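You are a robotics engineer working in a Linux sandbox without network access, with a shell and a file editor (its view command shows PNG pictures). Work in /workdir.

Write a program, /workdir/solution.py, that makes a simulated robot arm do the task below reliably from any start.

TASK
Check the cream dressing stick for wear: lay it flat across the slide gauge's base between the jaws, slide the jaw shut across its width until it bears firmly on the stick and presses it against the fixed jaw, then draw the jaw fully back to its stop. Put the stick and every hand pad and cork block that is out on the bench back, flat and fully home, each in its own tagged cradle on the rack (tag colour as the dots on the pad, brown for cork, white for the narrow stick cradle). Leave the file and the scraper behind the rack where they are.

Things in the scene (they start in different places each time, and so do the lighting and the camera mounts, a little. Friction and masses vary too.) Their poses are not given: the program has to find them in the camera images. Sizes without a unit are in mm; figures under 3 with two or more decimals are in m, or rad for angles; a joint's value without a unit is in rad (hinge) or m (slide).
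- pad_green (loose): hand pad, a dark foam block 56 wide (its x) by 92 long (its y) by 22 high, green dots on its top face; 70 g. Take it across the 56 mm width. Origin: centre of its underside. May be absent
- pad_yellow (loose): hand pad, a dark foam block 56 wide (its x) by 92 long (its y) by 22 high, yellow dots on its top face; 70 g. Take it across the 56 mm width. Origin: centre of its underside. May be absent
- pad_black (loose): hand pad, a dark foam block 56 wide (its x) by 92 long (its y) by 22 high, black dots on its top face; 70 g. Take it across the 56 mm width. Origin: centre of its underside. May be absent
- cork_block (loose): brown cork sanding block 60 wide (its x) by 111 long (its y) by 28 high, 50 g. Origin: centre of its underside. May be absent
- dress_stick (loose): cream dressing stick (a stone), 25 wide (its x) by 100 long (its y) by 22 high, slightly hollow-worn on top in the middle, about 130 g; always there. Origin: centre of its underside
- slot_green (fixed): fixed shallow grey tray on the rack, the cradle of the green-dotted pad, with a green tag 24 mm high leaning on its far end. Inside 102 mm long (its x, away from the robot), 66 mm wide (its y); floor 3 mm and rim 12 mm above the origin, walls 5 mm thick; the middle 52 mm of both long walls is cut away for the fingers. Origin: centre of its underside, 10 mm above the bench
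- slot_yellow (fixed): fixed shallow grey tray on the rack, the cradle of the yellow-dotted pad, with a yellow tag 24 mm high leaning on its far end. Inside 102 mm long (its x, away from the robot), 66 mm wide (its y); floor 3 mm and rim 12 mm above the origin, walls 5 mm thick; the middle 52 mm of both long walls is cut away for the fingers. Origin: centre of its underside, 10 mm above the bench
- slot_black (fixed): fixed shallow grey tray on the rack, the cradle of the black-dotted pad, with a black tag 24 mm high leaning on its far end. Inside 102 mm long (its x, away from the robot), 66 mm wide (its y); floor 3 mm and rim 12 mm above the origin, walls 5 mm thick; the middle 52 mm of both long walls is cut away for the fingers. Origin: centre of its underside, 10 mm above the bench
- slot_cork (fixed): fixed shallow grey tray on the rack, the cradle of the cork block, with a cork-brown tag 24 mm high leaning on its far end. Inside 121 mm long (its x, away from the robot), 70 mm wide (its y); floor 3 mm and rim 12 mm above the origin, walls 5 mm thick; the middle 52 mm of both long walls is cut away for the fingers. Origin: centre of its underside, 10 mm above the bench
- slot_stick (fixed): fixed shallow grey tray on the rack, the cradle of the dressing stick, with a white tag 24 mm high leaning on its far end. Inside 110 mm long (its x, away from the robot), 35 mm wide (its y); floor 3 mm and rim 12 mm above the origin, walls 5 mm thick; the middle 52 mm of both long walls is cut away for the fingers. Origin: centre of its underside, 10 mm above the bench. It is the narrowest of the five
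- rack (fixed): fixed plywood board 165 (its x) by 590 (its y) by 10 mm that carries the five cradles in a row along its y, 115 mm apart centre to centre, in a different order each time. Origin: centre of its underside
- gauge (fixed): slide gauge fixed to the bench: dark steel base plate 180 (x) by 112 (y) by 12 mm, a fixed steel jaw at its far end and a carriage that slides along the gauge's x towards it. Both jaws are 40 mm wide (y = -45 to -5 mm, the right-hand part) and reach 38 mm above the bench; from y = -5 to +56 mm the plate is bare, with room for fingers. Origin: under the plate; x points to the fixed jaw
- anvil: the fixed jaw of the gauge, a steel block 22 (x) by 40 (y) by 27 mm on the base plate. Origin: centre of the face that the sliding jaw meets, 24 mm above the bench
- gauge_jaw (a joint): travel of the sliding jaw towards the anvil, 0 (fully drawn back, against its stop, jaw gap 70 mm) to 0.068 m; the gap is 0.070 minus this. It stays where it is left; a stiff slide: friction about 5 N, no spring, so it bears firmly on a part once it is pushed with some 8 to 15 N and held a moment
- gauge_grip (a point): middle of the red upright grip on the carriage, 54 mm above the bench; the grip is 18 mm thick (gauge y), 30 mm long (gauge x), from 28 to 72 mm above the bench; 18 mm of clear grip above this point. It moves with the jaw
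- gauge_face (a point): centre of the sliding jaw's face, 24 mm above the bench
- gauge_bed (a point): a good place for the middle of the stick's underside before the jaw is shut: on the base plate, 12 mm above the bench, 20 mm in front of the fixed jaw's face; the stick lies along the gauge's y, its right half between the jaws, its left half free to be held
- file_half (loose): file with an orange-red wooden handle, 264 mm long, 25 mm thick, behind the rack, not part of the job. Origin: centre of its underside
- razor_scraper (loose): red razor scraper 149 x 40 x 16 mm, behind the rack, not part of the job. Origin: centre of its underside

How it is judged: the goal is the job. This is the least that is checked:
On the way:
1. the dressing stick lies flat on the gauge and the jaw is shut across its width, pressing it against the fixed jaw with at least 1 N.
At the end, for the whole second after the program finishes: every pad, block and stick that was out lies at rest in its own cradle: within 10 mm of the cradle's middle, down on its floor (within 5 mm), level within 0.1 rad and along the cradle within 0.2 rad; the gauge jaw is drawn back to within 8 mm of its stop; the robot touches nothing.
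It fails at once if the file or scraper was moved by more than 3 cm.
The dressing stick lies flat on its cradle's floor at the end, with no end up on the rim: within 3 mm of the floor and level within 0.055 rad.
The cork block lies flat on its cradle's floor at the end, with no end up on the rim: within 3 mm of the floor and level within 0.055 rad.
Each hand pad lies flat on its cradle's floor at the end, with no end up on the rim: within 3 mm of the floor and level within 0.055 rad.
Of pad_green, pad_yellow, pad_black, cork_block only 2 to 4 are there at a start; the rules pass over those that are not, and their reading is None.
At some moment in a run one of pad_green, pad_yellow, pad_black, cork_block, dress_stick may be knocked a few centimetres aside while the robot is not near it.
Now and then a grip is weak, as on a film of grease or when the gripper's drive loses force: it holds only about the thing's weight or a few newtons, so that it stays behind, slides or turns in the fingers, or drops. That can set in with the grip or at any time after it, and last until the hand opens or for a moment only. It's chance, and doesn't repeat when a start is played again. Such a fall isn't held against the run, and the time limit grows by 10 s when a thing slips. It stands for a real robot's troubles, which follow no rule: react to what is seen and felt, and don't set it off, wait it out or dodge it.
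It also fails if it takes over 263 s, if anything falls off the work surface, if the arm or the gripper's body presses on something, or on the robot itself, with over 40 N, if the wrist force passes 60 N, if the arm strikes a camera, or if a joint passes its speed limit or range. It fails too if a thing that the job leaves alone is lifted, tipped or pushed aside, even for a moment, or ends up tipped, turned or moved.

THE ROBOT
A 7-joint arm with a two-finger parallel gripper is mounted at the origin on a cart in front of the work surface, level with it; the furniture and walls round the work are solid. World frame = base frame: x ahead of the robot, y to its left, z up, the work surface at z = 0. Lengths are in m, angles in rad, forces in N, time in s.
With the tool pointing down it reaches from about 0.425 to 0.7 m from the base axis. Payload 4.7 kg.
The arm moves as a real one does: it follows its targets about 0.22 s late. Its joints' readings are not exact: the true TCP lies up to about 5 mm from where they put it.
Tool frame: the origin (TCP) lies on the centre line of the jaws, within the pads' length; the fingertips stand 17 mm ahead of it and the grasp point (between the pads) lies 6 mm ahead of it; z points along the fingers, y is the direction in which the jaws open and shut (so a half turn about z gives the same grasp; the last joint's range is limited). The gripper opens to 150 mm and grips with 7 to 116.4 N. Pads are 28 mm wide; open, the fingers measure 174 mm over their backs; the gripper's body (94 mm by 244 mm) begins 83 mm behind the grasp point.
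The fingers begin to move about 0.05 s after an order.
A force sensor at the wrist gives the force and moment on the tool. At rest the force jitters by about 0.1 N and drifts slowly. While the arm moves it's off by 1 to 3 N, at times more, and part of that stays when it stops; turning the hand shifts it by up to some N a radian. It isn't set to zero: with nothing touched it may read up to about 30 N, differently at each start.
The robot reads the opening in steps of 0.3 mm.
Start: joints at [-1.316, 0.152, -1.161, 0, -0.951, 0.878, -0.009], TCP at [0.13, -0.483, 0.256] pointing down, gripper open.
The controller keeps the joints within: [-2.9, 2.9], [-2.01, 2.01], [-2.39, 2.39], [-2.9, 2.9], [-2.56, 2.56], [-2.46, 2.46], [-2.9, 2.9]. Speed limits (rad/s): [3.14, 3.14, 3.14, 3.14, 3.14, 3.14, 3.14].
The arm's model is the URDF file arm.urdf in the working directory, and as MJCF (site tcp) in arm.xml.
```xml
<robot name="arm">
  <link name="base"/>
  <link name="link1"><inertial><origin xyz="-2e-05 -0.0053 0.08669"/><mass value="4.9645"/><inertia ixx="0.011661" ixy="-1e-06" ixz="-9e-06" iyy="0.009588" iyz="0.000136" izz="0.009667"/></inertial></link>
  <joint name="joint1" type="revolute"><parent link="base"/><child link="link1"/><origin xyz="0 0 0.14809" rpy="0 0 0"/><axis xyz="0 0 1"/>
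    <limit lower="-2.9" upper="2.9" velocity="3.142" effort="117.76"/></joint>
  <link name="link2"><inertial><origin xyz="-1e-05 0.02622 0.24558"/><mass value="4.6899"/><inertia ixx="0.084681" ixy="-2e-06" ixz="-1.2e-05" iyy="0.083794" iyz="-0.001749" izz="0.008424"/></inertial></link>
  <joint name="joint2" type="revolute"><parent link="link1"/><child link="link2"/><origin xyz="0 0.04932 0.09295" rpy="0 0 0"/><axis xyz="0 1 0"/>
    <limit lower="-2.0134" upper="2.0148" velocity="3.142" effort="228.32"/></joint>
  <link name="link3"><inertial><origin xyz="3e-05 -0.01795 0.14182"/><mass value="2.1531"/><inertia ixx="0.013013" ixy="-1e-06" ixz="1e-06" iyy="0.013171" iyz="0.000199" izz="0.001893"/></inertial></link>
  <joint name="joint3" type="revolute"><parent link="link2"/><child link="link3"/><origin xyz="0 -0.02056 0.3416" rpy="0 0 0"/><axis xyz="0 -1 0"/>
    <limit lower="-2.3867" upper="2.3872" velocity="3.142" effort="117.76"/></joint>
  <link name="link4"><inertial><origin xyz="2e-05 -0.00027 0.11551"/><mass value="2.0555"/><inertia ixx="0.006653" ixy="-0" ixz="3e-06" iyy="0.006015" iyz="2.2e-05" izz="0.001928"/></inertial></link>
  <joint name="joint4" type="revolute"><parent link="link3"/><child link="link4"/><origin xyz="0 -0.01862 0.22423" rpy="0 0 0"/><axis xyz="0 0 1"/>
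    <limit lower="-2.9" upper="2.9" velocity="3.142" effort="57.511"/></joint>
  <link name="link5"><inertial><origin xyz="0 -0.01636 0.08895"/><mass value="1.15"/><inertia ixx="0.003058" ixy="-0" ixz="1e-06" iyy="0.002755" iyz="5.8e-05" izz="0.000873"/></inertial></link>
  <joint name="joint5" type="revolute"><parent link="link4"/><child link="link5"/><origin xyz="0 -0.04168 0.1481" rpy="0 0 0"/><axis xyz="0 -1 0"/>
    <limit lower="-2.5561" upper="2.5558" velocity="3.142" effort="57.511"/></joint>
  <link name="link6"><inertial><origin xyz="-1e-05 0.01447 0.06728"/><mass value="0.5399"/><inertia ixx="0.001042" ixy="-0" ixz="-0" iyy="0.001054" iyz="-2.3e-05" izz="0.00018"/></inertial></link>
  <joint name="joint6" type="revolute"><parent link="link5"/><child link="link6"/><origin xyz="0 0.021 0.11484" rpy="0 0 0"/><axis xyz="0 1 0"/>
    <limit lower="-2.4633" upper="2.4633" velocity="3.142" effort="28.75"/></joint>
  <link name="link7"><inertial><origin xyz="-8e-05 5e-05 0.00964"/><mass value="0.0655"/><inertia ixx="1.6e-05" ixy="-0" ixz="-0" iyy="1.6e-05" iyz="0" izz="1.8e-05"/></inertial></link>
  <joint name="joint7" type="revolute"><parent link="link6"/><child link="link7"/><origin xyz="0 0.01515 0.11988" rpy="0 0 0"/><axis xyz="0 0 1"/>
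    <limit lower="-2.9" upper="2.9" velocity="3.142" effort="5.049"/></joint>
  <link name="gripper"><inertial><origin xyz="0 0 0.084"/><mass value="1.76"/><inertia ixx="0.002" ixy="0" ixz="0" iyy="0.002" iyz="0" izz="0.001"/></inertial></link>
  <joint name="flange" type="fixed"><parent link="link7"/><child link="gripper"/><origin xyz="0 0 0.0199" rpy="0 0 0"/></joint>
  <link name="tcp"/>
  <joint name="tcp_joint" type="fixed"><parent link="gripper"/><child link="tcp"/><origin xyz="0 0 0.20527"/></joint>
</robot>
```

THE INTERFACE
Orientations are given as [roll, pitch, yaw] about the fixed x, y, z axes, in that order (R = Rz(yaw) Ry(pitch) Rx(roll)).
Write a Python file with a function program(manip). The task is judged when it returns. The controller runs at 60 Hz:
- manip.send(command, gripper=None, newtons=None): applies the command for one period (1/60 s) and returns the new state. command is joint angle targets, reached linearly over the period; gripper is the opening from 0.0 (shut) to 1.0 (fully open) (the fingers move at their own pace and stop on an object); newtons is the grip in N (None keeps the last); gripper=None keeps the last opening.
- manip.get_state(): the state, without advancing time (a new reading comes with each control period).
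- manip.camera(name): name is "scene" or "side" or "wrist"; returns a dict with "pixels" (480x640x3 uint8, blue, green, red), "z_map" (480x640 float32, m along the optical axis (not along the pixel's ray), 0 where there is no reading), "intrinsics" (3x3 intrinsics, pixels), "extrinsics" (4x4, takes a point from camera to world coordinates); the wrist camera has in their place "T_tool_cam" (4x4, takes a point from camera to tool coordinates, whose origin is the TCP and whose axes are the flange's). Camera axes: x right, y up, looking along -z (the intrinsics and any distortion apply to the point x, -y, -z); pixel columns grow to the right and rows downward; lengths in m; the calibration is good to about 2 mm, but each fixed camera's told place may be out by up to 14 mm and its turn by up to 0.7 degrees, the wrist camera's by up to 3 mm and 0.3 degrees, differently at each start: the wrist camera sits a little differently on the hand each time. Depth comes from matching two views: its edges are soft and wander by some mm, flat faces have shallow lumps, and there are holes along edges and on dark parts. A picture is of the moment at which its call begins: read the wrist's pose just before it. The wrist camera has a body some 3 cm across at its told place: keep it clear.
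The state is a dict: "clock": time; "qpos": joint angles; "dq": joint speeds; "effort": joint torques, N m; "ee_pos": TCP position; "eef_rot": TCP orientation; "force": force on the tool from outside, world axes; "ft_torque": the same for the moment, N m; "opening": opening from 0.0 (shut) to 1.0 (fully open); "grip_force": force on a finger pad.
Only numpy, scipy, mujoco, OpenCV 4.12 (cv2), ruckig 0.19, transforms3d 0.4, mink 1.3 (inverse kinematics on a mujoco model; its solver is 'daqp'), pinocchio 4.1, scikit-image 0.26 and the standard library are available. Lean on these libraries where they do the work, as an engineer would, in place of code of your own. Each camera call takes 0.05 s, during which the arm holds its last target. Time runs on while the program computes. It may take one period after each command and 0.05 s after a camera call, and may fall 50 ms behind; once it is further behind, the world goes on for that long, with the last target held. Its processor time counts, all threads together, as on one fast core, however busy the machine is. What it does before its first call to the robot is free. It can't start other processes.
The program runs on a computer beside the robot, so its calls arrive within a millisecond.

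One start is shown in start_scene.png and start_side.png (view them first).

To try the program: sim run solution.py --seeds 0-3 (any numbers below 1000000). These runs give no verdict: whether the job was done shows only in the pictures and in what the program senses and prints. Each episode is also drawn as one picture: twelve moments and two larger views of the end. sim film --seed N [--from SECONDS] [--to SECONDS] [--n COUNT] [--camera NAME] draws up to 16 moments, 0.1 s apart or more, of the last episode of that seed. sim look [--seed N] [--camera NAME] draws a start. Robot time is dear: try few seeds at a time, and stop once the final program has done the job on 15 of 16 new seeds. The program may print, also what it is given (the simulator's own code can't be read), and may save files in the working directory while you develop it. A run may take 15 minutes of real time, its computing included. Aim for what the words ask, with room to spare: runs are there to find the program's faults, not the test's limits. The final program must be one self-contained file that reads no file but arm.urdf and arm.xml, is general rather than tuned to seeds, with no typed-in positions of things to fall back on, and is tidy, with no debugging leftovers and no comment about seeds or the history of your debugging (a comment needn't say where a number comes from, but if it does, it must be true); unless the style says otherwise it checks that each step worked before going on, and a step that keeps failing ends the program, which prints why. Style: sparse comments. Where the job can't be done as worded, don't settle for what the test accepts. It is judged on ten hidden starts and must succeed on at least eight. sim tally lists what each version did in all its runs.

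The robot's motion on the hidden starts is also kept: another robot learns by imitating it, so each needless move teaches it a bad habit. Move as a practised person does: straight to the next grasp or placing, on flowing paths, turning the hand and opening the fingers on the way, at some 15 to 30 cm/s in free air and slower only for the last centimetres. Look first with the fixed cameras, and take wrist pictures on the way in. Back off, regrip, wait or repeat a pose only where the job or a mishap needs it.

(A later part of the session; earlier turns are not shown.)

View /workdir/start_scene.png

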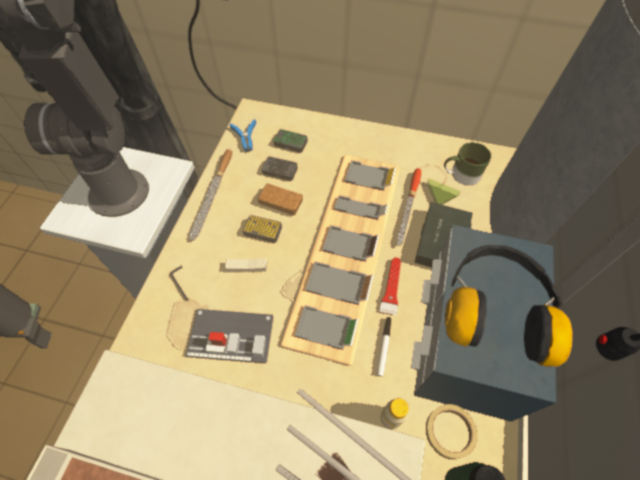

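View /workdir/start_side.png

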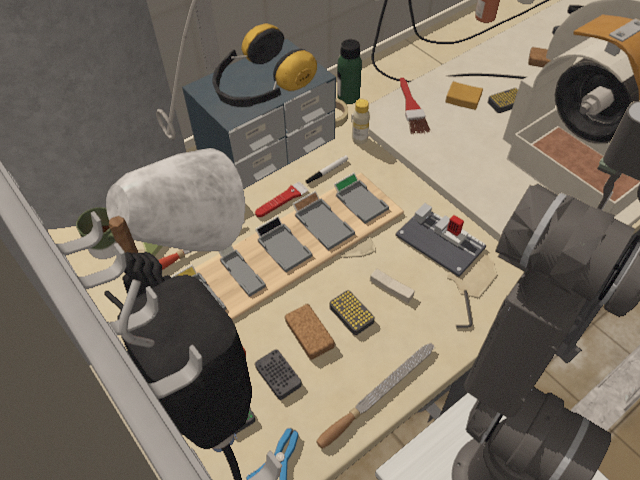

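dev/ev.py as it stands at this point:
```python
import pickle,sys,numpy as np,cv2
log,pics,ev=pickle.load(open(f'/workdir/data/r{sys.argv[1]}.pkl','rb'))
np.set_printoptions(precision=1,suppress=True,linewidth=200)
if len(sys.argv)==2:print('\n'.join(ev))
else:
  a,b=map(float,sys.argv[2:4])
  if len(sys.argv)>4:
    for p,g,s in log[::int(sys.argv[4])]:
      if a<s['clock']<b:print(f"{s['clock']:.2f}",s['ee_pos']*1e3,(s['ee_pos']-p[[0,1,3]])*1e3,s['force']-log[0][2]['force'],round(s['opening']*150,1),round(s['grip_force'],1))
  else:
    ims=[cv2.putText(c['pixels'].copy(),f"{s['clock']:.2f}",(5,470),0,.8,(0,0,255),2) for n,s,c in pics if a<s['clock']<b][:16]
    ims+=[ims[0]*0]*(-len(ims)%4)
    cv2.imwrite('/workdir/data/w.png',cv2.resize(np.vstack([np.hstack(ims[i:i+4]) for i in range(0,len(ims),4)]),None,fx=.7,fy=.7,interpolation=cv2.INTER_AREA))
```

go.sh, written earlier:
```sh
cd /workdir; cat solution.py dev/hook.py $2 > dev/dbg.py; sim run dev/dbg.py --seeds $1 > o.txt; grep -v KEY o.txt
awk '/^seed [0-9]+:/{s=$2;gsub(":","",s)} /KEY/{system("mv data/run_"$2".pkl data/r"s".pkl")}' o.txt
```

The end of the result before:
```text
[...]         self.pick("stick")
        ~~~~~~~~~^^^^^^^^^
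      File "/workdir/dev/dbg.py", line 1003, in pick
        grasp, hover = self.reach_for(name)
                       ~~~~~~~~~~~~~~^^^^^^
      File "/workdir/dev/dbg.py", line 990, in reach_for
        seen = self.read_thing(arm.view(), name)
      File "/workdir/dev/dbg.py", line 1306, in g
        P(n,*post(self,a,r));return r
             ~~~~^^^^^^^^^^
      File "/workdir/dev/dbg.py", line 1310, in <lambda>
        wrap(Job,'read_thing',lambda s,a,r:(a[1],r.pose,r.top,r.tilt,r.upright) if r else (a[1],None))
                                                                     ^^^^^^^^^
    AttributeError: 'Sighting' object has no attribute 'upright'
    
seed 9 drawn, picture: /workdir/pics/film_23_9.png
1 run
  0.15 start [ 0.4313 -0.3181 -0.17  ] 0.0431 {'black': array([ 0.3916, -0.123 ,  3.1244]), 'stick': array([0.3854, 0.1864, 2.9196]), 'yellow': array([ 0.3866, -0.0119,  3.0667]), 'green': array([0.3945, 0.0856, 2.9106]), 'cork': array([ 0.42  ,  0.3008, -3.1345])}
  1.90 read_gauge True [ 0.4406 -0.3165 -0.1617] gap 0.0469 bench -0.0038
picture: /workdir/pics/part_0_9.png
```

```bash
cd /workdir; sed -i 's/r.upright/r.rolled/' dev/hook.py; bash dev/go.sh 9 dev/inj2.py; python3 dev/ev.py 9; sim film --seed 9 --from 10 --to 20 --n 12 --camera scene | tee o2.txt; cp $(awk '{print $2}' o2.txt) data/w.png
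```

View /workdir/data/w.png

```text
seed 9: ran (48.23 s, 0.05 s of it while the program computed)
  peaks (forces smoothed over 0.04 s; joint_speed as a share of its limit): {'wrist_N': 10.33, 'joint_speed': 0.53}
  printed:
    stick: it lies awkwardly and must be laid down in the open first (5.5 s)
    stick: it had rolled over; looking which face is up now (18.6 s)
    stick: it had rolled over; looking which face is up now (27.3 s)
    stick: it had rolled over; looking which face is up now (36.2 s)
    stick: it had rolled over; looking which face is up now (45.0 s)
    Stopped: test over after 4 rolls Sighting(pose=array([0.4184, 0.1905, 1.6856]), top=np.float64(0.02182646338534556), tilt=np.float64(0.007336685841761681), rolled=np.False_)
seed 9 drawn, picture: /workdir/pics/film_24_9.png
1 run
  0.15 start [ 0.4313 -0.3181 -0.17  ] 0.0431 {'black': array([ 0.3916, -0.123 ,  3.1244]), 'stick': array([0.3854, 0.1864, 2.9196]), 'yellow': array([ 0.3866, -0.0119,  3.0667]), 'green': array([0.3945, 0.0856, 2.9106]), 'cork': array([ 0.42  ,  0.3008, -3.1345])}
  1.90 read_gauge True [ 0.4406 -0.3165 -0.1617] gap 0.0469 bench -0.0038
  3.33 read_thing stick [0.3982 0.1804 2.9794] 0.0218 0.0063 False
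  5.10 close True 0.0248 [ 0.3904  0.1817 -0.162 ] 0.0244
 10.98 survey scene ['black', 'cork', 'green', 'stick', 'yellow']
 10.98 read_thing stick [ 0.4207  0.1899 -1.5433] 0.0217 0.0056 False
 14.57 close True 0.0998 [0.421  0.1897 0.0261] 0.0256
 20.40 survey scene ['black', 'cork', 'green', 'stick', 'yellow']
 20.40 read_thing stick [0.4149 0.1897 1.6879] 0.0262 0.0297 True
 23.05 close True 0.1003 [0.4149 0.1899 0.1172] 0.0256
 29.10 survey scene ['black', 'cork', 'green', 'stick', 'yellow']
 29.10 read_thing stick [0.4169 0.1893 1.659 ] 0.0232 0.0032 True
 31.80 close True 0.0998 [0.417  0.1893 0.0879] 0.0255
 37.93 survey scene ['black', 'cork', 'green', 'stick', 'yellow']
 37.93 read_thing stick [0.413  0.1899 1.6786] 0.0262 0.0463 True
 40.67 close True 0.0998 [0.4131 0.1898 0.1075] 0.0255
 46.78 survey scene ['black', 'cork', 'green', 'stick', 'yellow']
 46.78 read_thing RAISED test over after 4 rolls Sighting(pose=array([0.4184, 0.1905, 1.6856]), top=np.float64(0.02182646338534556), tilt=np.float64(0.007336685841761681), rolled=np.False_)
picture: /workdir/pics/part_1_9.png
```

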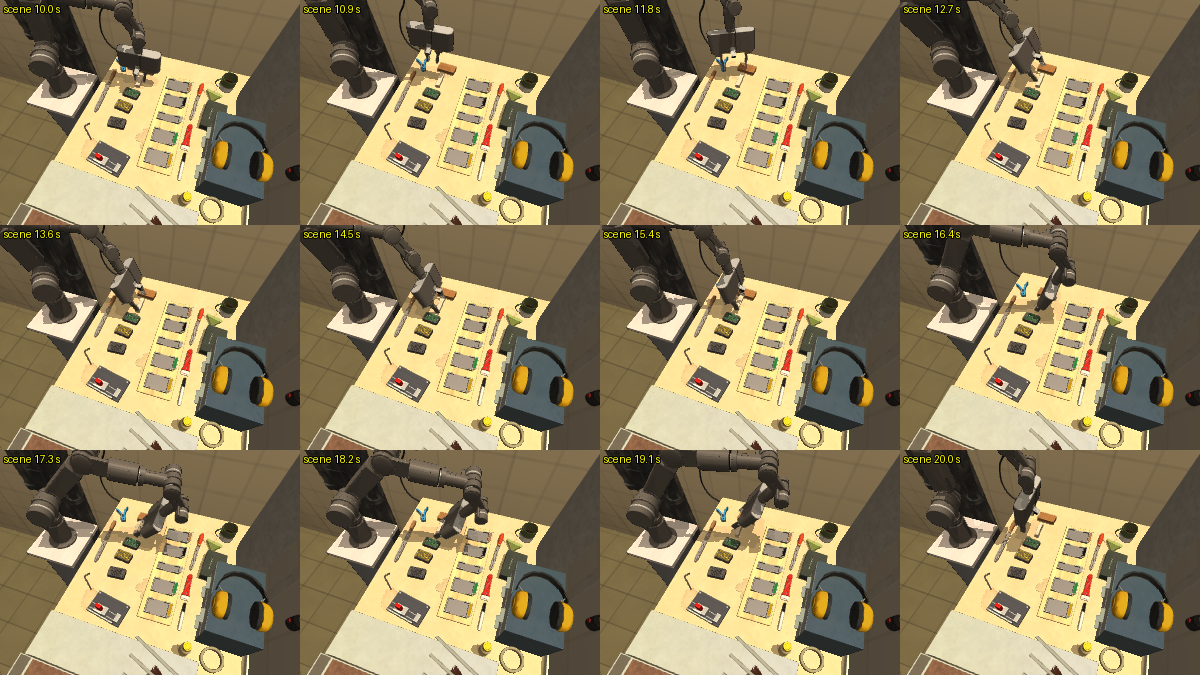

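```bash
cd /workdir; sed -n '/^# -* the job/,$p' solution.py | head -330; awk 'length>104{print FILENAME": "FNR": "length}' solution.py
```

```bash
cd /workdir; sed -n '/^# -* the job/,$p' solution.py | tail -n +331
```

```text
# ---------------------------------------------------------------- the job

@dataclass
class Grasp:
    pose: np.ndarray
    z: float
    width: float
    opening: float
    offset: float  # of the thing's middle, ahead of the TCP
    usable: bool  # False if it only serves to bring the thing into the open


class Job:
    def __init__(self, manip):
        self.arm = Arm(manip)
        self.scene = FixedCamera(manip, "scene")
        self.side = FixedCamera(manip, "side", self.scene)
        self.rack, self.gauge = self.scene.rack, self.scene.gauge
        self.rack_measured = False
        self.face, self.wall = self.scene.jaw_face(), self.scene.left_wall()
        errors = np.ma.masked_invalid([self.scene.tag_errors(), self.side.tag_errors()])
        _, places = linear_sum_assignment(errors.mean(0).filled(1.0).T)
        self.cradle_y = dict(zip(SIZE, CRADLE_YS[places]))
        plan = Plan(self.scene.first)
        self.clutter_tree = cKDTree(np.zeros((0, 2)))
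        self.things = self.spot(self.scene, plan, list(SIZE))
        if "stick" not in self.things:
            raise Failure("the dressing stick is not to be seen")
        clutter = plan.height > 0.006
        for pose, box in [(self.rack, BOARD), (self.gauge, PLATE)] + self.others(None):
            clutter &= ~inside(local(pose, plan.xy), box, 0.02)
        clutter = cv2.morphologyEx(np.uint8(clutter), cv2.MORPH_OPEN, np.ones((3, 3), np.uint8)) > 0
        self.clutter = np.c_[plan.xy[clutter], plan.height[clutter]]
        self.clutter_tree = cKDTree(self.clutter[:, :2])
        self.laid = self.pressed = self.drawn_back = self.rolled = False
        self.rolling_place = None
        self.home, self.unchecked = set(), None
        self.current, self.grasp = "stick", None

    # What is where

    def cradle(self, name):
        return shifted(self.rack, 0, self.cradle_y[name])

    @property
    def gap(self):
        return ANVIL[0] - self.face

    def underside(self, name):
        return max(self.things[name].top - SIZE[name][2], 0.0)

    def bias(self, camera):
        """What to add to a fixed camera's positions to agree with the wrist camera."""
        share = 0.7 * self.rack_measured
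        return (share * (self.rack - camera.rack) + (1 - share) * (self.gauge - camera.gauge))[:2]

    def uprights(self):
        carriage = shifted(self.gauge, self.face)
        boxes = [(self.gauge, ANVIL), (carriage, JAW), (carriage, CARRIAGE), (carriage, GRIP)]
        for name, (length, width, _) in SIZE.items():
            foot = length / 2 + CRADLE_PLAY + CRADLE_WALL
            boxes.append((self.cradle(name), (foot, foot + 0.02, -width / 2 - CRADLE_PLAY,
                                              width / 2 + CRADLE_PLAY, TAG_TOP)))
        return boxes

    def others(self, name):
        return [(thing.pose, (*footprint(other)[:4], thing.top))
                for other, thing in self.things.items() if other != name]

    def loose(self, plan, bias, known=()):
        """The cells that stand out from the fixtures and from the known boxes."""
        raised = plan.height > 0.011
        xy, z = plan.xy[raised] + bias, plan.height[raised]
        on_rack = local(self.rack, xy)
        fixed = inside(on_rack, BOARD, -0.005) & (z < CRADLE_RIM + 0.003)
        fixed |= on_rack[:, 0] > BOARD[1]
        fixed |= self.clutter_tree.query(xy - self.bias(self.scene), distance_upper_bound=0.012)[0] < 1
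        for pose, box in [(self.rack, BOARD), (self.gauge, PLATE), *self.uprights(), *known]:
            fixed |= inside(local(pose, xy), box, 0.006) & (z < box[4] + 0.008)
        raised[raised] = ~fixed
        return raised

    def spot(self, camera, plan, names):
        found = plan.find_things(self.loose(plan, self.bias(camera)), camera.grey, names)
        for thing in found.values():
            thing.pose[:2] += self.bias(camera)
        return found

    def survey(self, camera):
        """Note what has moved; returns the names of all that is in sight."""
        found = self.spot(camera, Plan(camera.view()), list(self.things))
        for name, seen in found.items():
            known = self.things[name]
            if (distance(seen.pose, known.pose) > (0.02 if name in self.home else 0.012)
                    or abs(fold(seen.pose[2] - known.pose[2])) > 0.25
                    or abs(seen.top - known.top) > 0.008):
                self.things[name] = seen
                self.home.discard(name)
        return set(found)

    def read_rack(self, view, name):
        view.rebase(self.cradle(name), (BOARD[0] + 0.004, BOARD[0] + 0.014, -0.15, 0.15, BOARD[4]))
        self.arm.bench = view.bench
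        near = [(other, y) for other, y in self.cradle_y.items()
                if abs(y - self.cradle_y[name]) < 1.5 * CRADLE_PITCH]
        rims = [edge for other, y in near for edge in rim_edges(other, y - self.cradle_y[name])]
        pose, support = view.fit(self.cradle(name), [((CRADLE_FLOOR + CRADLE_RIM) / 2, rims)])
        if min(support) < 0.04:
            return False
        self.rack, self.rack_measured = shifted(pose, 0, -self.cradle_y[name]), True
        return True

    def read_gauge(self, view):
        pose, support = view.fit(self.gauge, [(0.005, sides(PLATE)), (0.026, sides(ANVIL))], 0.028)
        if min(support) < 0.04:
            return False
        self.gauge = pose
        carriage, support = view.fit(shifted(pose, self.face),
                                     [(0.033, sides(JAW)), (0.058, sides(GRIP))], 0.012, (1, 0, 0))
        if support[0] < 0.015:
            return False
        self.face = local(pose, carriage)[0]
        return True

    def read_thing(self, view, name):
        """Measure a thing; if it has strayed or leans, take the nearby lump of its size."""
        seen = view.measure(name, self.things[name])
        if not seen or seen.tilt >= STEEP:
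            plan = Plan(view)
            for _, size, lump in plan.blobs(self.loose(plan, 0.0, self.others(name))):
                if (abs(size - SIZE[name][:2]).max() < 0.015
                        and distance(lump.pose, self.things[name].pose) < 0.12):
                    seen = view.measure(name, lump)
                    if not seen or seen.tilt >= STEEP:
                        seen = Sighting(lump.pose, lump.top, STEEP)
        if seen:
            self.things[name] = seen
            if seen.rolled is not None:
                self.rolled = seen.rolled
        return seen

    def read_hand(self, view, name):
        """Check how the thing sits in the fingers, and allow for a slide along them."""
        arm, grasp, (length, width, _) = self.arm, self.grasp, SIZE[name]
        top = arm.state["ee_pos"][2] - view.bench + self.things[name].top - grasp.z
        end = length / 2 + grasp.offset
        nose = (0.022, end - 0.004, 0.003 - width / 2, width / 2 - 0.003, top)
        window = view.window(arm.pose, nose, 0.0)
        points = view.points[window][view.valid[window]]
        points = points[points[:, 2] < top + 0.05]
        crossing = view.eye + (points - view.eye) * (view.eye[2] - top) / (view.eye[2] - points[:, 2:])
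        off = abs(points[inside(local(arm.pose, crossing), nose), 2] - top) > 0.006
        if len(off) > 100 and off.mean() > 0.6:
            raise Mishap("it turned or slid in the fingers")
        box = (end - length, end, -width / 2, width / 2, top)
        pose, support = view.fit(arm.pose, [(top - 0.014, sides(box)[1:])], 0.02, (1, 0, 0))
        slide = local(arm.pose, pose)[0]
        if support[0] > 0.008 and abs(slide) > 0.0025:
            grasp.offset += slide
            if abs(grasp.offset) > 0.0105 or name == "stick" and abs(slide) > 0.004:
                raise Mishap("it slid along the fingers")

    def check_home(self):
        name, self.unchecked = self.unchecked, None
        view = self.arm.view()
        self.read_rack(view, name)
        seen = self.read_thing(view, name)
        if not (seen and self.is_home(name)):
            self.current = name
            self.home.discard(name)
            raise Mishap("it does not lie flat in its cradle")

    def is_home(self, name):
        thing, cradle = self.things[name], self.cradle(name)
        return (distance(thing.pose, cradle) < 0.009 and thing.tilt < 0.05 and not thing.rolled
                and abs(fold(thing.pose[2] - cradle[2])) < 0.15
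                and abs(thing.top - CRADLE_FLOOR - SIZE[name][2]) < 0.0035)

    # Planning

    def obstacles(self, name):
        """Points (x, y, top) on everything that the fingers must miss."""
        boxes = [(self.rack, (*BOARD[:4], CRADLE_FLOOR)), (self.gauge, PLATE)]
        boxes += [(self.cradle(other), wall) for other in SIZE for wall in cradle_walls(other)]
        points = [self.clutter + (*self.bias(self.scene), 0)]
        for pose, box in boxes + self.uprights() + self.others(name):
            xy = top_points(*box[:4]) @ rot(pose[2]).T + pose[:2]
            points.append(np.column_stack([xy, np.full(len(xy), box[4])]))
        return np.vstack(points)

    def plan_grasp(self, name):
        """The best grasp with room for the fingers and the hand, or None."""
        thing, (length, width, height) = self.things[name], SIZE[name]
        stick = name == "stick"
        middle = thing.pose.copy()
        middle[2] = fold(middle[2], self.gauge[2] - PI / 4 if stick else self.rack[2])
        if stick and self.laid:
            middle[:2] -= 0.002 * rot(self.gauge[2])[:, 0]  # closing eases it off the fixed jaw
        level = thing.tilt < 0.13
        top = self.underside(name) + height
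        deepest = max(top - BITE - 0.005 * (not level), 0.005)
        points = self.obstacles(name)
        points = points[abs(points[:, :2] - middle[:2]).max(1) < 0.1]
        wall = self.wall + self.bias(self.scene)[1]
        options = [(0.0, offset, level) for offset in ([STICK_OFFSET] if stick else [0, 0.007, -0.007])]
        options += [(0.0, offset, False) for offset in (0.0, -0.01, 0.02, -0.02)]
        options += [(fold(middle[2] + PI / 2, -PI / 4) - middle[2], 0.0, False),
                    (0.0, 0.035, False), (0.0, -0.035, False)]
        for turn, offset, usable in options:
            pose, span = shifted(middle, -offset, 0, turn), length if turn else width
            hand = (HAND_SPAN * abs(np.cos(pose[2])) + HAND_DEPTH * abs(np.sin(pose[2]))) / 2
            if pose[1] + hand > wall - 0.002:
                continue
            x, y = abs(local(pose, points)).T
            beside = (x < FINGER_WIDTH / 2 + 0.002) & (y > span / 2)
            for tips in np.arange(deepest, top - (0.007 if level else 0.011), 0.002):
                room = np.min(y[beside & (points[:, 2] > tips - 0.0015)], initial=1.0)
                room -= span / 2 + FINGER_THICK
                if room > (0.005 if level else 0.011):
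                    return Grasp(pose, tips + FINGERTIP, span, span + 2 * min(room * 0.6, 0.010),
                                 offset, usable)
        return None

    def free_spot(self, name):
        """The nearest place on the bench with room all round."""
        spots = np.mgrid[NEAREST:FARTHEST:0.01, -0.4:0.4:0.01].reshape(2, -1).T
        spots = spots[(spots[:, 0] > 0.39) & (local(self.rack, spots)[:, 0] < BOARD[0])
                      & (spots[:, 1] < self.wall - HAND_SPAN / 2 - 0.025)]
        room = cKDTree(self.obstacles(name)[:, :2]).query(spots, distance_upper_bound=0.08)[0]
        way = np.linalg.norm(spots - self.arm.pose[:2], axis=1)
        return spots[np.argmax(30 * np.minimum(room, 0.075) - way)]

    def next_thing(self):
        """The first of the shortest round, but things astray on the rack before all others."""
        def cost(order):
            stops = [self.arm.pose] + [self.cradle(name) for name in order]
            return rank[order[0]] + sum(distance(stop, self.things[name].pose)
                                        for stop, name in zip(stops, order))

        rank = {}
        for name in self.things.keys() - self.home:
            grasp = self.plan_grasp(name)
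            rank[name] = (9 if not grasp else 3 * (not grasp.usable)) \
                - 5 * inside(local(self.rack, self.things[name].pose), BOARD, 0.04)
        return min(permutations(sorted(rank)), key=cost)[0]

    def headroom(self, goal):
        """How high the lowest thing that moves must pass on the way to goal."""
        way = np.linspace(self.arm.pose[:2], goal[:2], 40)
        grip = shifted(self.gauge, self.face + GRIP[1], GRIP[3])
        tops = [TAG_TOP] + [thing.top for thing in self.things.values()]
        if np.linalg.norm(way - grip[:2], axis=1).min() < 0.11:
            tops.append(GRIP[4])
        return max(tops) + 0.012

    # Steps

    def travel(self, goal, cruise, hover, tolerance, ready=lambda: True):
        """Fly with an empty hand, checking the last placing on the way out."""
        arm = self.arm
        start = arm.pose
        cruise = max(cruise, self.headroom(goal) + FINGERTIP)
        clear = arm.lift.now[0] + BITE + 0.008 if arm.z < cruise - 0.015 else 0.0
        for _ in arm.fly(goal, cruise, hover, clear, tolerance, ready):
            if self.unchecked and (distance(arm.pose, start) > 0.085 or arm.path.left < 0):
                self.check_home()
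            yield

    def set_out(self):
        """Start towards the stick, and measure the gauge in passing."""
        arm, nearest = self.arm, np.inf
        stick = self.things["stick"].pose
        arm.fingers = SIZE["stick"][1] + 0.02
        for _ in arm.fly(np.array([*stick[:2], fold(stick[2], self.gauge[2] - PI / 4)]), CRUISE, CRUISE):
            nearest = min(nearest, distance(arm.pose, self.gauge))
            if distance(arm.pose, self.gauge) > nearest and nearest < 0.25:
                break
        self.read_gauge(arm.view())
        for thing in self.things.values():
            thing.pose[:2] += self.bias(self.scene)

    def reach_for(self, name):
        """Fly to just above a thing, measuring it on the way in."""
        def planned():
            grasp = self.plan_grasp(name)
            if not grasp:
                raise Mishap("there is no room for the fingers")
            return grasp

        arm, grasp, seen = self.arm, planned(), None
        hover = self.things[name].top + FINGERTIP + 0.008
        # The camera's bracket hides what is under the hand and to its right.
        looks = [0.031 - grasp.width / 2, 0.056 - grasp.width / 2]

        def viewpoint():
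            return shifted(grasp.pose, 0, -max(looks[0] + 0.004, 0))

        tolerance = 0.27 * (grasp.opening - grasp.width)
        for _ in self.travel(viewpoint(), hover + 0.053, hover, tolerance, lambda: seen):
            if arm.z > hover + 0.02:
                arm.fingers = grasp.opening
            if seen:
                continue
            ahead, left = local(arm.pose, grasp.pose)
            in_view = -0.025 < ahead < 0.07 and looks[0] < left < 0.085 and arm.z > hover + 0.02
            if in_view or distance(arm.pose, viewpoint()) < 0.004:
                seen = self.read_thing(arm.view(), name)
                looks.pop(0)
                if not seen:
                    if not looks:
                        raise Mishap("it is not where it was")
                    self.survey(self.scene)
                grasp = planned()
                arm.aim(grasp.pose if seen else viewpoint())
        arm.fingers = grasp.opening
        return grasp, hover

    def pick(self, name):
        arm = self.arm
        grasp, hover = self.reach_for(name)
        self.grasp = grasp
        for _ in range(3):
            if arm.descend(hover, grasp.z) and arm.z - FINGERTIP > self.things[name].top - 0.007:
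                raise Mishap("a finger landed on something")
            if arm.close():
                if not -0.005 < arm.opening - grasp.width < 0.009:
                    raise Mishap("the fingers did not close on its sides")
                grasp.z = arm.z
                grasp.usable &= abs(arm.opening - grasp.width) < 0.002
                arm.aim_z(grasp.z + TAG_TOP + 0.012)
solution.py: 957: 105
solution.py: 1170: 105
```

```text
                arm.until(lambda: not arm.firm or arm.z > grasp.z + 0.001, 0.4)
                if arm.firm:
                    break
            print(f"{name}: the grip is weak; gripping again")
            arm.aim_z(grasp.z, CREEP)
            arm.open(grasp.opening)
        else:
            raise Mishap("the grip stays weak")
        arm.held = arm.opening
        if name == "stick":
            self.laid, self.rolling_place = False, None
            self.rolled |= arm.opening < grasp.width - 0.002
            grasp.usable &= not self.rolled
        if not grasp.usable:
            raise Mishap("it lies awkwardly and must be laid down in the open first")

    def carry(self, name, target, read, floor, edge):
        """Carry the held thing to target() and lower it; returns how far short it stopped."""
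        arm, grasp = self.arm, self.grasp
        hang = grasp.z - self.underside(name)
        hover = edge + 0.007 + hang
        points = self.obstacles(name)
        around = points[inside(local(self.things[name].pose, points), footprint(name), 0.035), 2]
        clear = max(grasp.z + 0.022, around.max(initial=0.0) + hang + 0.005)
        looks, sure = [0.075, 0.045, 0.02], False
        goal = shifted(target(), -grasp.offset)
        for _ in arm.fly(goal, self.headroom(goal) + hang, hover, clear):
            if not sure and looks and distance(arm.pose, goal) < looks[0]:
                looks.pop(0)
                view = arm.view()
                self.read_hand(view, name)
                sure = read(view)
                arm.aim(shifted(target(), -grasp.offset))
        if not sure:
            raise Mishap("the place for it could not be made out")
        arm.descend(hover, floor + hang, feel=True)
        return arm.z - floor - hang

    def let_go(self, name, floor):
        arm, grasp = self.arm, self.grasp
        turn = PI / 2 if grasp.width > SIZE[name][1] else 0.0
        self.things[name] = Sighting(shifted(arm.pose, grasp.offset, 0, turn), floor + SIZE[name][2])
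        self.grasp = None
        arm.open(grasp.width + 0.018)

    def set_down(self, name):
        arm = self.arm
        spot, crosswise = self.free_spot(name), name == "stick" and self.rolled
        yaw = self.rack[2] - PI / 2 * (crosswise != (self.grasp.width > SIZE[name][1]))
        goal = shifted(np.array([*spot, yaw]), -self.grasp.offset)
        hang = self.grasp.z - self.underside(name)
        cruise = self.headroom(goal) + hang + 0.03  # it may hang lower than it was taken
        for _ in arm.fly(goal, cruise, hang + 0.05, cruise, 0.006):
            pass
        arm.descend(hang + 0.05, hang, feel=True)
        self.let_go(name, 0.0)
        self.rolling_place = spot if crosswise else None

    def roll_stick(self):
        """Take the crosswise stick by its ends and lean the hand until it tips onto its next face."""
        arm, (length, width, _) = self.arm, SIZE["stick"]
        pose = self.things["stick"].pose
        pose[2] = fold(pose[2], self.rack[2] + PI / 2)
        goal, hover = shifted(pose, yaw=-PI / 2), width + 0.03
        arm.fingers = length + 0.016
        arm.aim_lean(ROLL_FROM)
        for _ in arm.fly(goal, CRUISE, hover, ready=arm.has_leant):
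            pass
        arm.descend(hover, width)
        if arm.close() and abs(arm.opening - length) < 0.005:
            goal[:2] = self.rolling_place
            arm.aim_lean(ROLL_TO)
            for _ in arm.fly(goal, hover, hover - 0.015, hover, ready=arm.has_leant):
                pass
            arm.descend(hover - 0.015, width - 0.003, feel=True)
        arm.open(length + 0.016)
        arm.aim_z(CRUISE)
        arm.until(lambda: arm.z > hover - 0.015, 2)

    def lay_stick(self):
        def bed():
            return shifted(self.gauge, ANVIL[0] - min(0.019, self.gap / 2), STICK_ON_BED, -PI / 2)

        def read(view):
            return self.read_gauge(view) and self.gap > 0.031

        self.pick("stick")
        if self.carry("stick", bed, read, PLATE[4], ANVIL[4]) > 0.008:
            raise Mishap("it did not go down between the jaws")
        self.let_go("stick", PLATE[4])
        self.laid = True

    def is_laid(self):
        stick = self.things["stick"]
        x, y = local(self.gauge, stick.pose)
        return (self.face < x < ANVIL[0] and abs(y - STICK_ON_BED) < 0.012
                and abs(fold(stick.pose[2] - self.gauge[2] - PI / 2)) < 0.2
                and abs(stick.top - PLATE[4] - SIZE["stick"][2]) < 0.004)

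    def slide_jaw(self, face, force, dwell, slack):
        """Slide the held jaw until it bears with force, its face at about the given x."""
        arm, grip = self.arm, GRIP[1] - GRIP[0]
        lead = self.face - local(self.gauge, arm.pose)[0]
        sense = 1 if face > ANVIL[0] - FULL_GAP else -1
        way = np.array([*rot(self.gauge[2])[:, 0] * sense, 0.0])
        travel = sense * (face - lead - local(self.gauge, arm.path.now)[0]) + ARM_GIVE
        arm.aim(arm.path.now + way * travel, 0.07)
        feeling, borne, felt = False, 0.0, np.zeros(3)
        for _ in arm.ticks(8):
            self.face = local(self.gauge, arm.pose)[0] + lead
            if not arm.firm or abs(arm.opening - grip) > 0.004:
                return False
            felt += 0.4 * (arm.state["force"] - slack - felt)
            push, beyond = -felt @ way, sense * (self.face - face)
            arm.lift.reset(arm.lift.now + 0.0006 * felt[2] * DT)  # do not lean on the slide
            if push > 24:
                arm.halt()
            feeling = feeling or arm.path.left < 0.1 or push > 24
            if feeling:
                rate = np.clip(0.0016 * (force + 2 - push), -0.02, 0.015)
                arm.path.reset(arm.path.now + way * rate * DT)
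                borne = borne + DT if push > force - 0.5 * (borne > 0) else 0.0
                if borne > dwell and beyond > -0.005:
                    return True
                if borne > 1.5 or beyond > 0.009:
                    break
        raise Mishap("the jaw did not come to bear where it should")

    def check_wear(self, slack):
        """Press the stick, if that is due, and draw the jaw back. False if the hold gave way."""
        width = SIZE["stick"][1]
        if self.laid and not self.pressed:
            if not self.slide_jaw(ANVIL[0] - width, PRESS_FORCE, 0.5, slack):
                return False
            self.pressed, self.face = True, ANVIL[0] - width
            y = local(self.gauge, self.things["stick"].pose)[1]
            self.things["stick"].pose = shifted(self.gauge, ANVIL[0] - width / 2, y, -PI / 2)
        if not self.slide_jaw(ANVIL[0] - FULL_GAP, STOP_FORCE, 0.1, slack):
            return False
        self.face, self.drawn_back = ANVIL[0] - FULL_GAP, self.pressed
        return True

    def work_gauge(self):
        def handle():
            return shifted(self.gauge, self.face + (GRIP[0] + GRIP[1]) / 2,
                           (GRIP[2] + GRIP[3]) / 2, -PI / 2)

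        arm, opening = self.arm, GRIP[1] - GRIP[0] + 0.018
        hover = GRIP[4] + FINGERTIP + 0.006
        looked = False
        for _ in arm.fly(handle(), hover + 0.012, hover, hover - 0.012, 0.003):
            if arm.z > hover - 0.02:
                arm.fingers = opening
            if not looked and distance(arm.pose, handle()) < 0.018:
                looked, view = True, arm.view()
                self.read_gauge(view)
                if self.laid and not (self.pressed or self.read_thing(view, "stick") and self.is_laid()):
                    raise Mishap("it does not lie flat between the jaws")
                arm.aim(handle())
        if arm.descend(hover, GRIP[4] - 0.020 + FINGERTIP):
            raise Mishap("a finger landed on the gauge's grip")
        slack = arm.rest_force
        for _ in range(3):
            try:
                if arm.close() and self.check_wear(slack):
                    return
                print("gauge: the hold on its grip is weak; gripping again")
            finally:
                arm.halt()
                arm.until(lambda: np.linalg.norm(arm.state["force"] - slack) < 4, 0.25)
                arm.open(opening)
        raise Mishap("the hold on the gauge's grip stays weak")

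    def stow(self, name):
        self.pick(name)
        short = self.carry(name, lambda: self.cradle(name), lambda view: self.read_rack(view, name),
                           CRADLE_FLOOR, CRADLE_RIM)
        if short > 0.013:
            raise Mishap("it did not go down into its cradle")
        self.let_go(name, CRADLE_FLOOR)
        self.home.add(name)
        self.unchecked = name
        if self.home != set(self.things):
            self.survey(self.scene)

    def withdraw(self):
        for _ in self.travel(shifted(self.arm.path.now, -0.10), CRUISE + 0.03, CRUISE + 0.03, 0.01):
            pass
        self.survey(self.scene)

    def recover(self, name):
        """Free the hand, and find the thing again from where the cameras can see it."""
        arm = self.arm
        if arm.held:
            self.set_down(name)
        elif self.grasp:
            self.things[name].pose[:2] = shifted(arm.pose, self.grasp.offset)[:2]
            self.things[name].pose[2] += arm.pose[2] - self.grasp.pose[2]
            arm.fingers, self.grasp = self.grasp.opening, None
        arm.aim_lean(0.0)
        beside, farther = (0.045, 0.06, 0.13), [(0.07, -0.13, 0.16), (-0.02, 0.16, 0.16)]
        ahead, left, z = beside
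        for _ in range(6):
            last = np.array([*self.things[name].pose[:2], arm.pose[2]])
            goal = shifted(last, -ahead, -left)
            goal[1] = min(goal[1], self.wall - HAND_SPAN / 2 - 0.04)
            goal[:2] *= np.clip(np.hypot(*goal[:2]), 0.36, 0.68) / np.hypot(*goal[:2])
            for _ in self.travel(goal, z, z, 0.01, arm.has_leant):
                pass
            view = arm.view()
            if (name in self.survey(self.scene) and self.read_thing(view, name)
                    or name in self.survey(self.side) and self.read_thing(view, name)
                    or self.read_thing(view, name)):
                self.laid = self.is_laid()
                if self.drawn_back and self.read_rack(view, name) and self.is_home(name):
                    self.home.add(name)
                return
            moved = distance(last, self.things[name].pose) > 0.015
            if not (moved or farther):
                break
            ahead, left, z = beside if moved else farther.pop(0)
        raise Failure(f"{name}: it is nowhere to be seen")

    def advance(self):
        """Do the next step; False once there is none."""
        if self.rolled:
            self.current = "stick"
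            self.home.discard("stick")
            if self.rolling_place is None:
                self.pick("stick")
            else:
                self.roll_stick()
            raise Mishap("it had rolled over; looking which face is up now")
        if not self.drawn_back:
            if self.laid or self.pressed or self.gap < 0.033:
                self.work_gauge()
            else:
                self.lay_stick()
        elif self.home != set(self.things):
            if self.current in self.home:
                self.current = self.next_thing()
            self.stow(self.current)
        elif self.unchecked:
            self.withdraw()
        else:
            return False
        return True

    def run(self):
        mishaps, lost = Counter(), False
        self.set_out()
        while True:
            try:
                if lost:
                    self.recover(self.current)
                    lost = False
                if not self.advance():
                    return
            except Mishap as mishap:
                print(f"{self.current}: {mishap} ({self.arm.state['clock']:.1f} s)")
                mishaps[self.current] += 1
                if mishaps[self.current] > ATTEMPTS:
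                    raise Failure(f"{self.current}: too many mishaps, the last: {mishap}")
                lost = True


def program(manip):
    try:
        job = Job(manip)
        job.run()
        print("Done: stick gauged, jaw drawn back; in their cradles:", ", ".join(sorted(job.home)))
    except (Failure, Mishap) as failure:
        print("Stopped:", failure)
```

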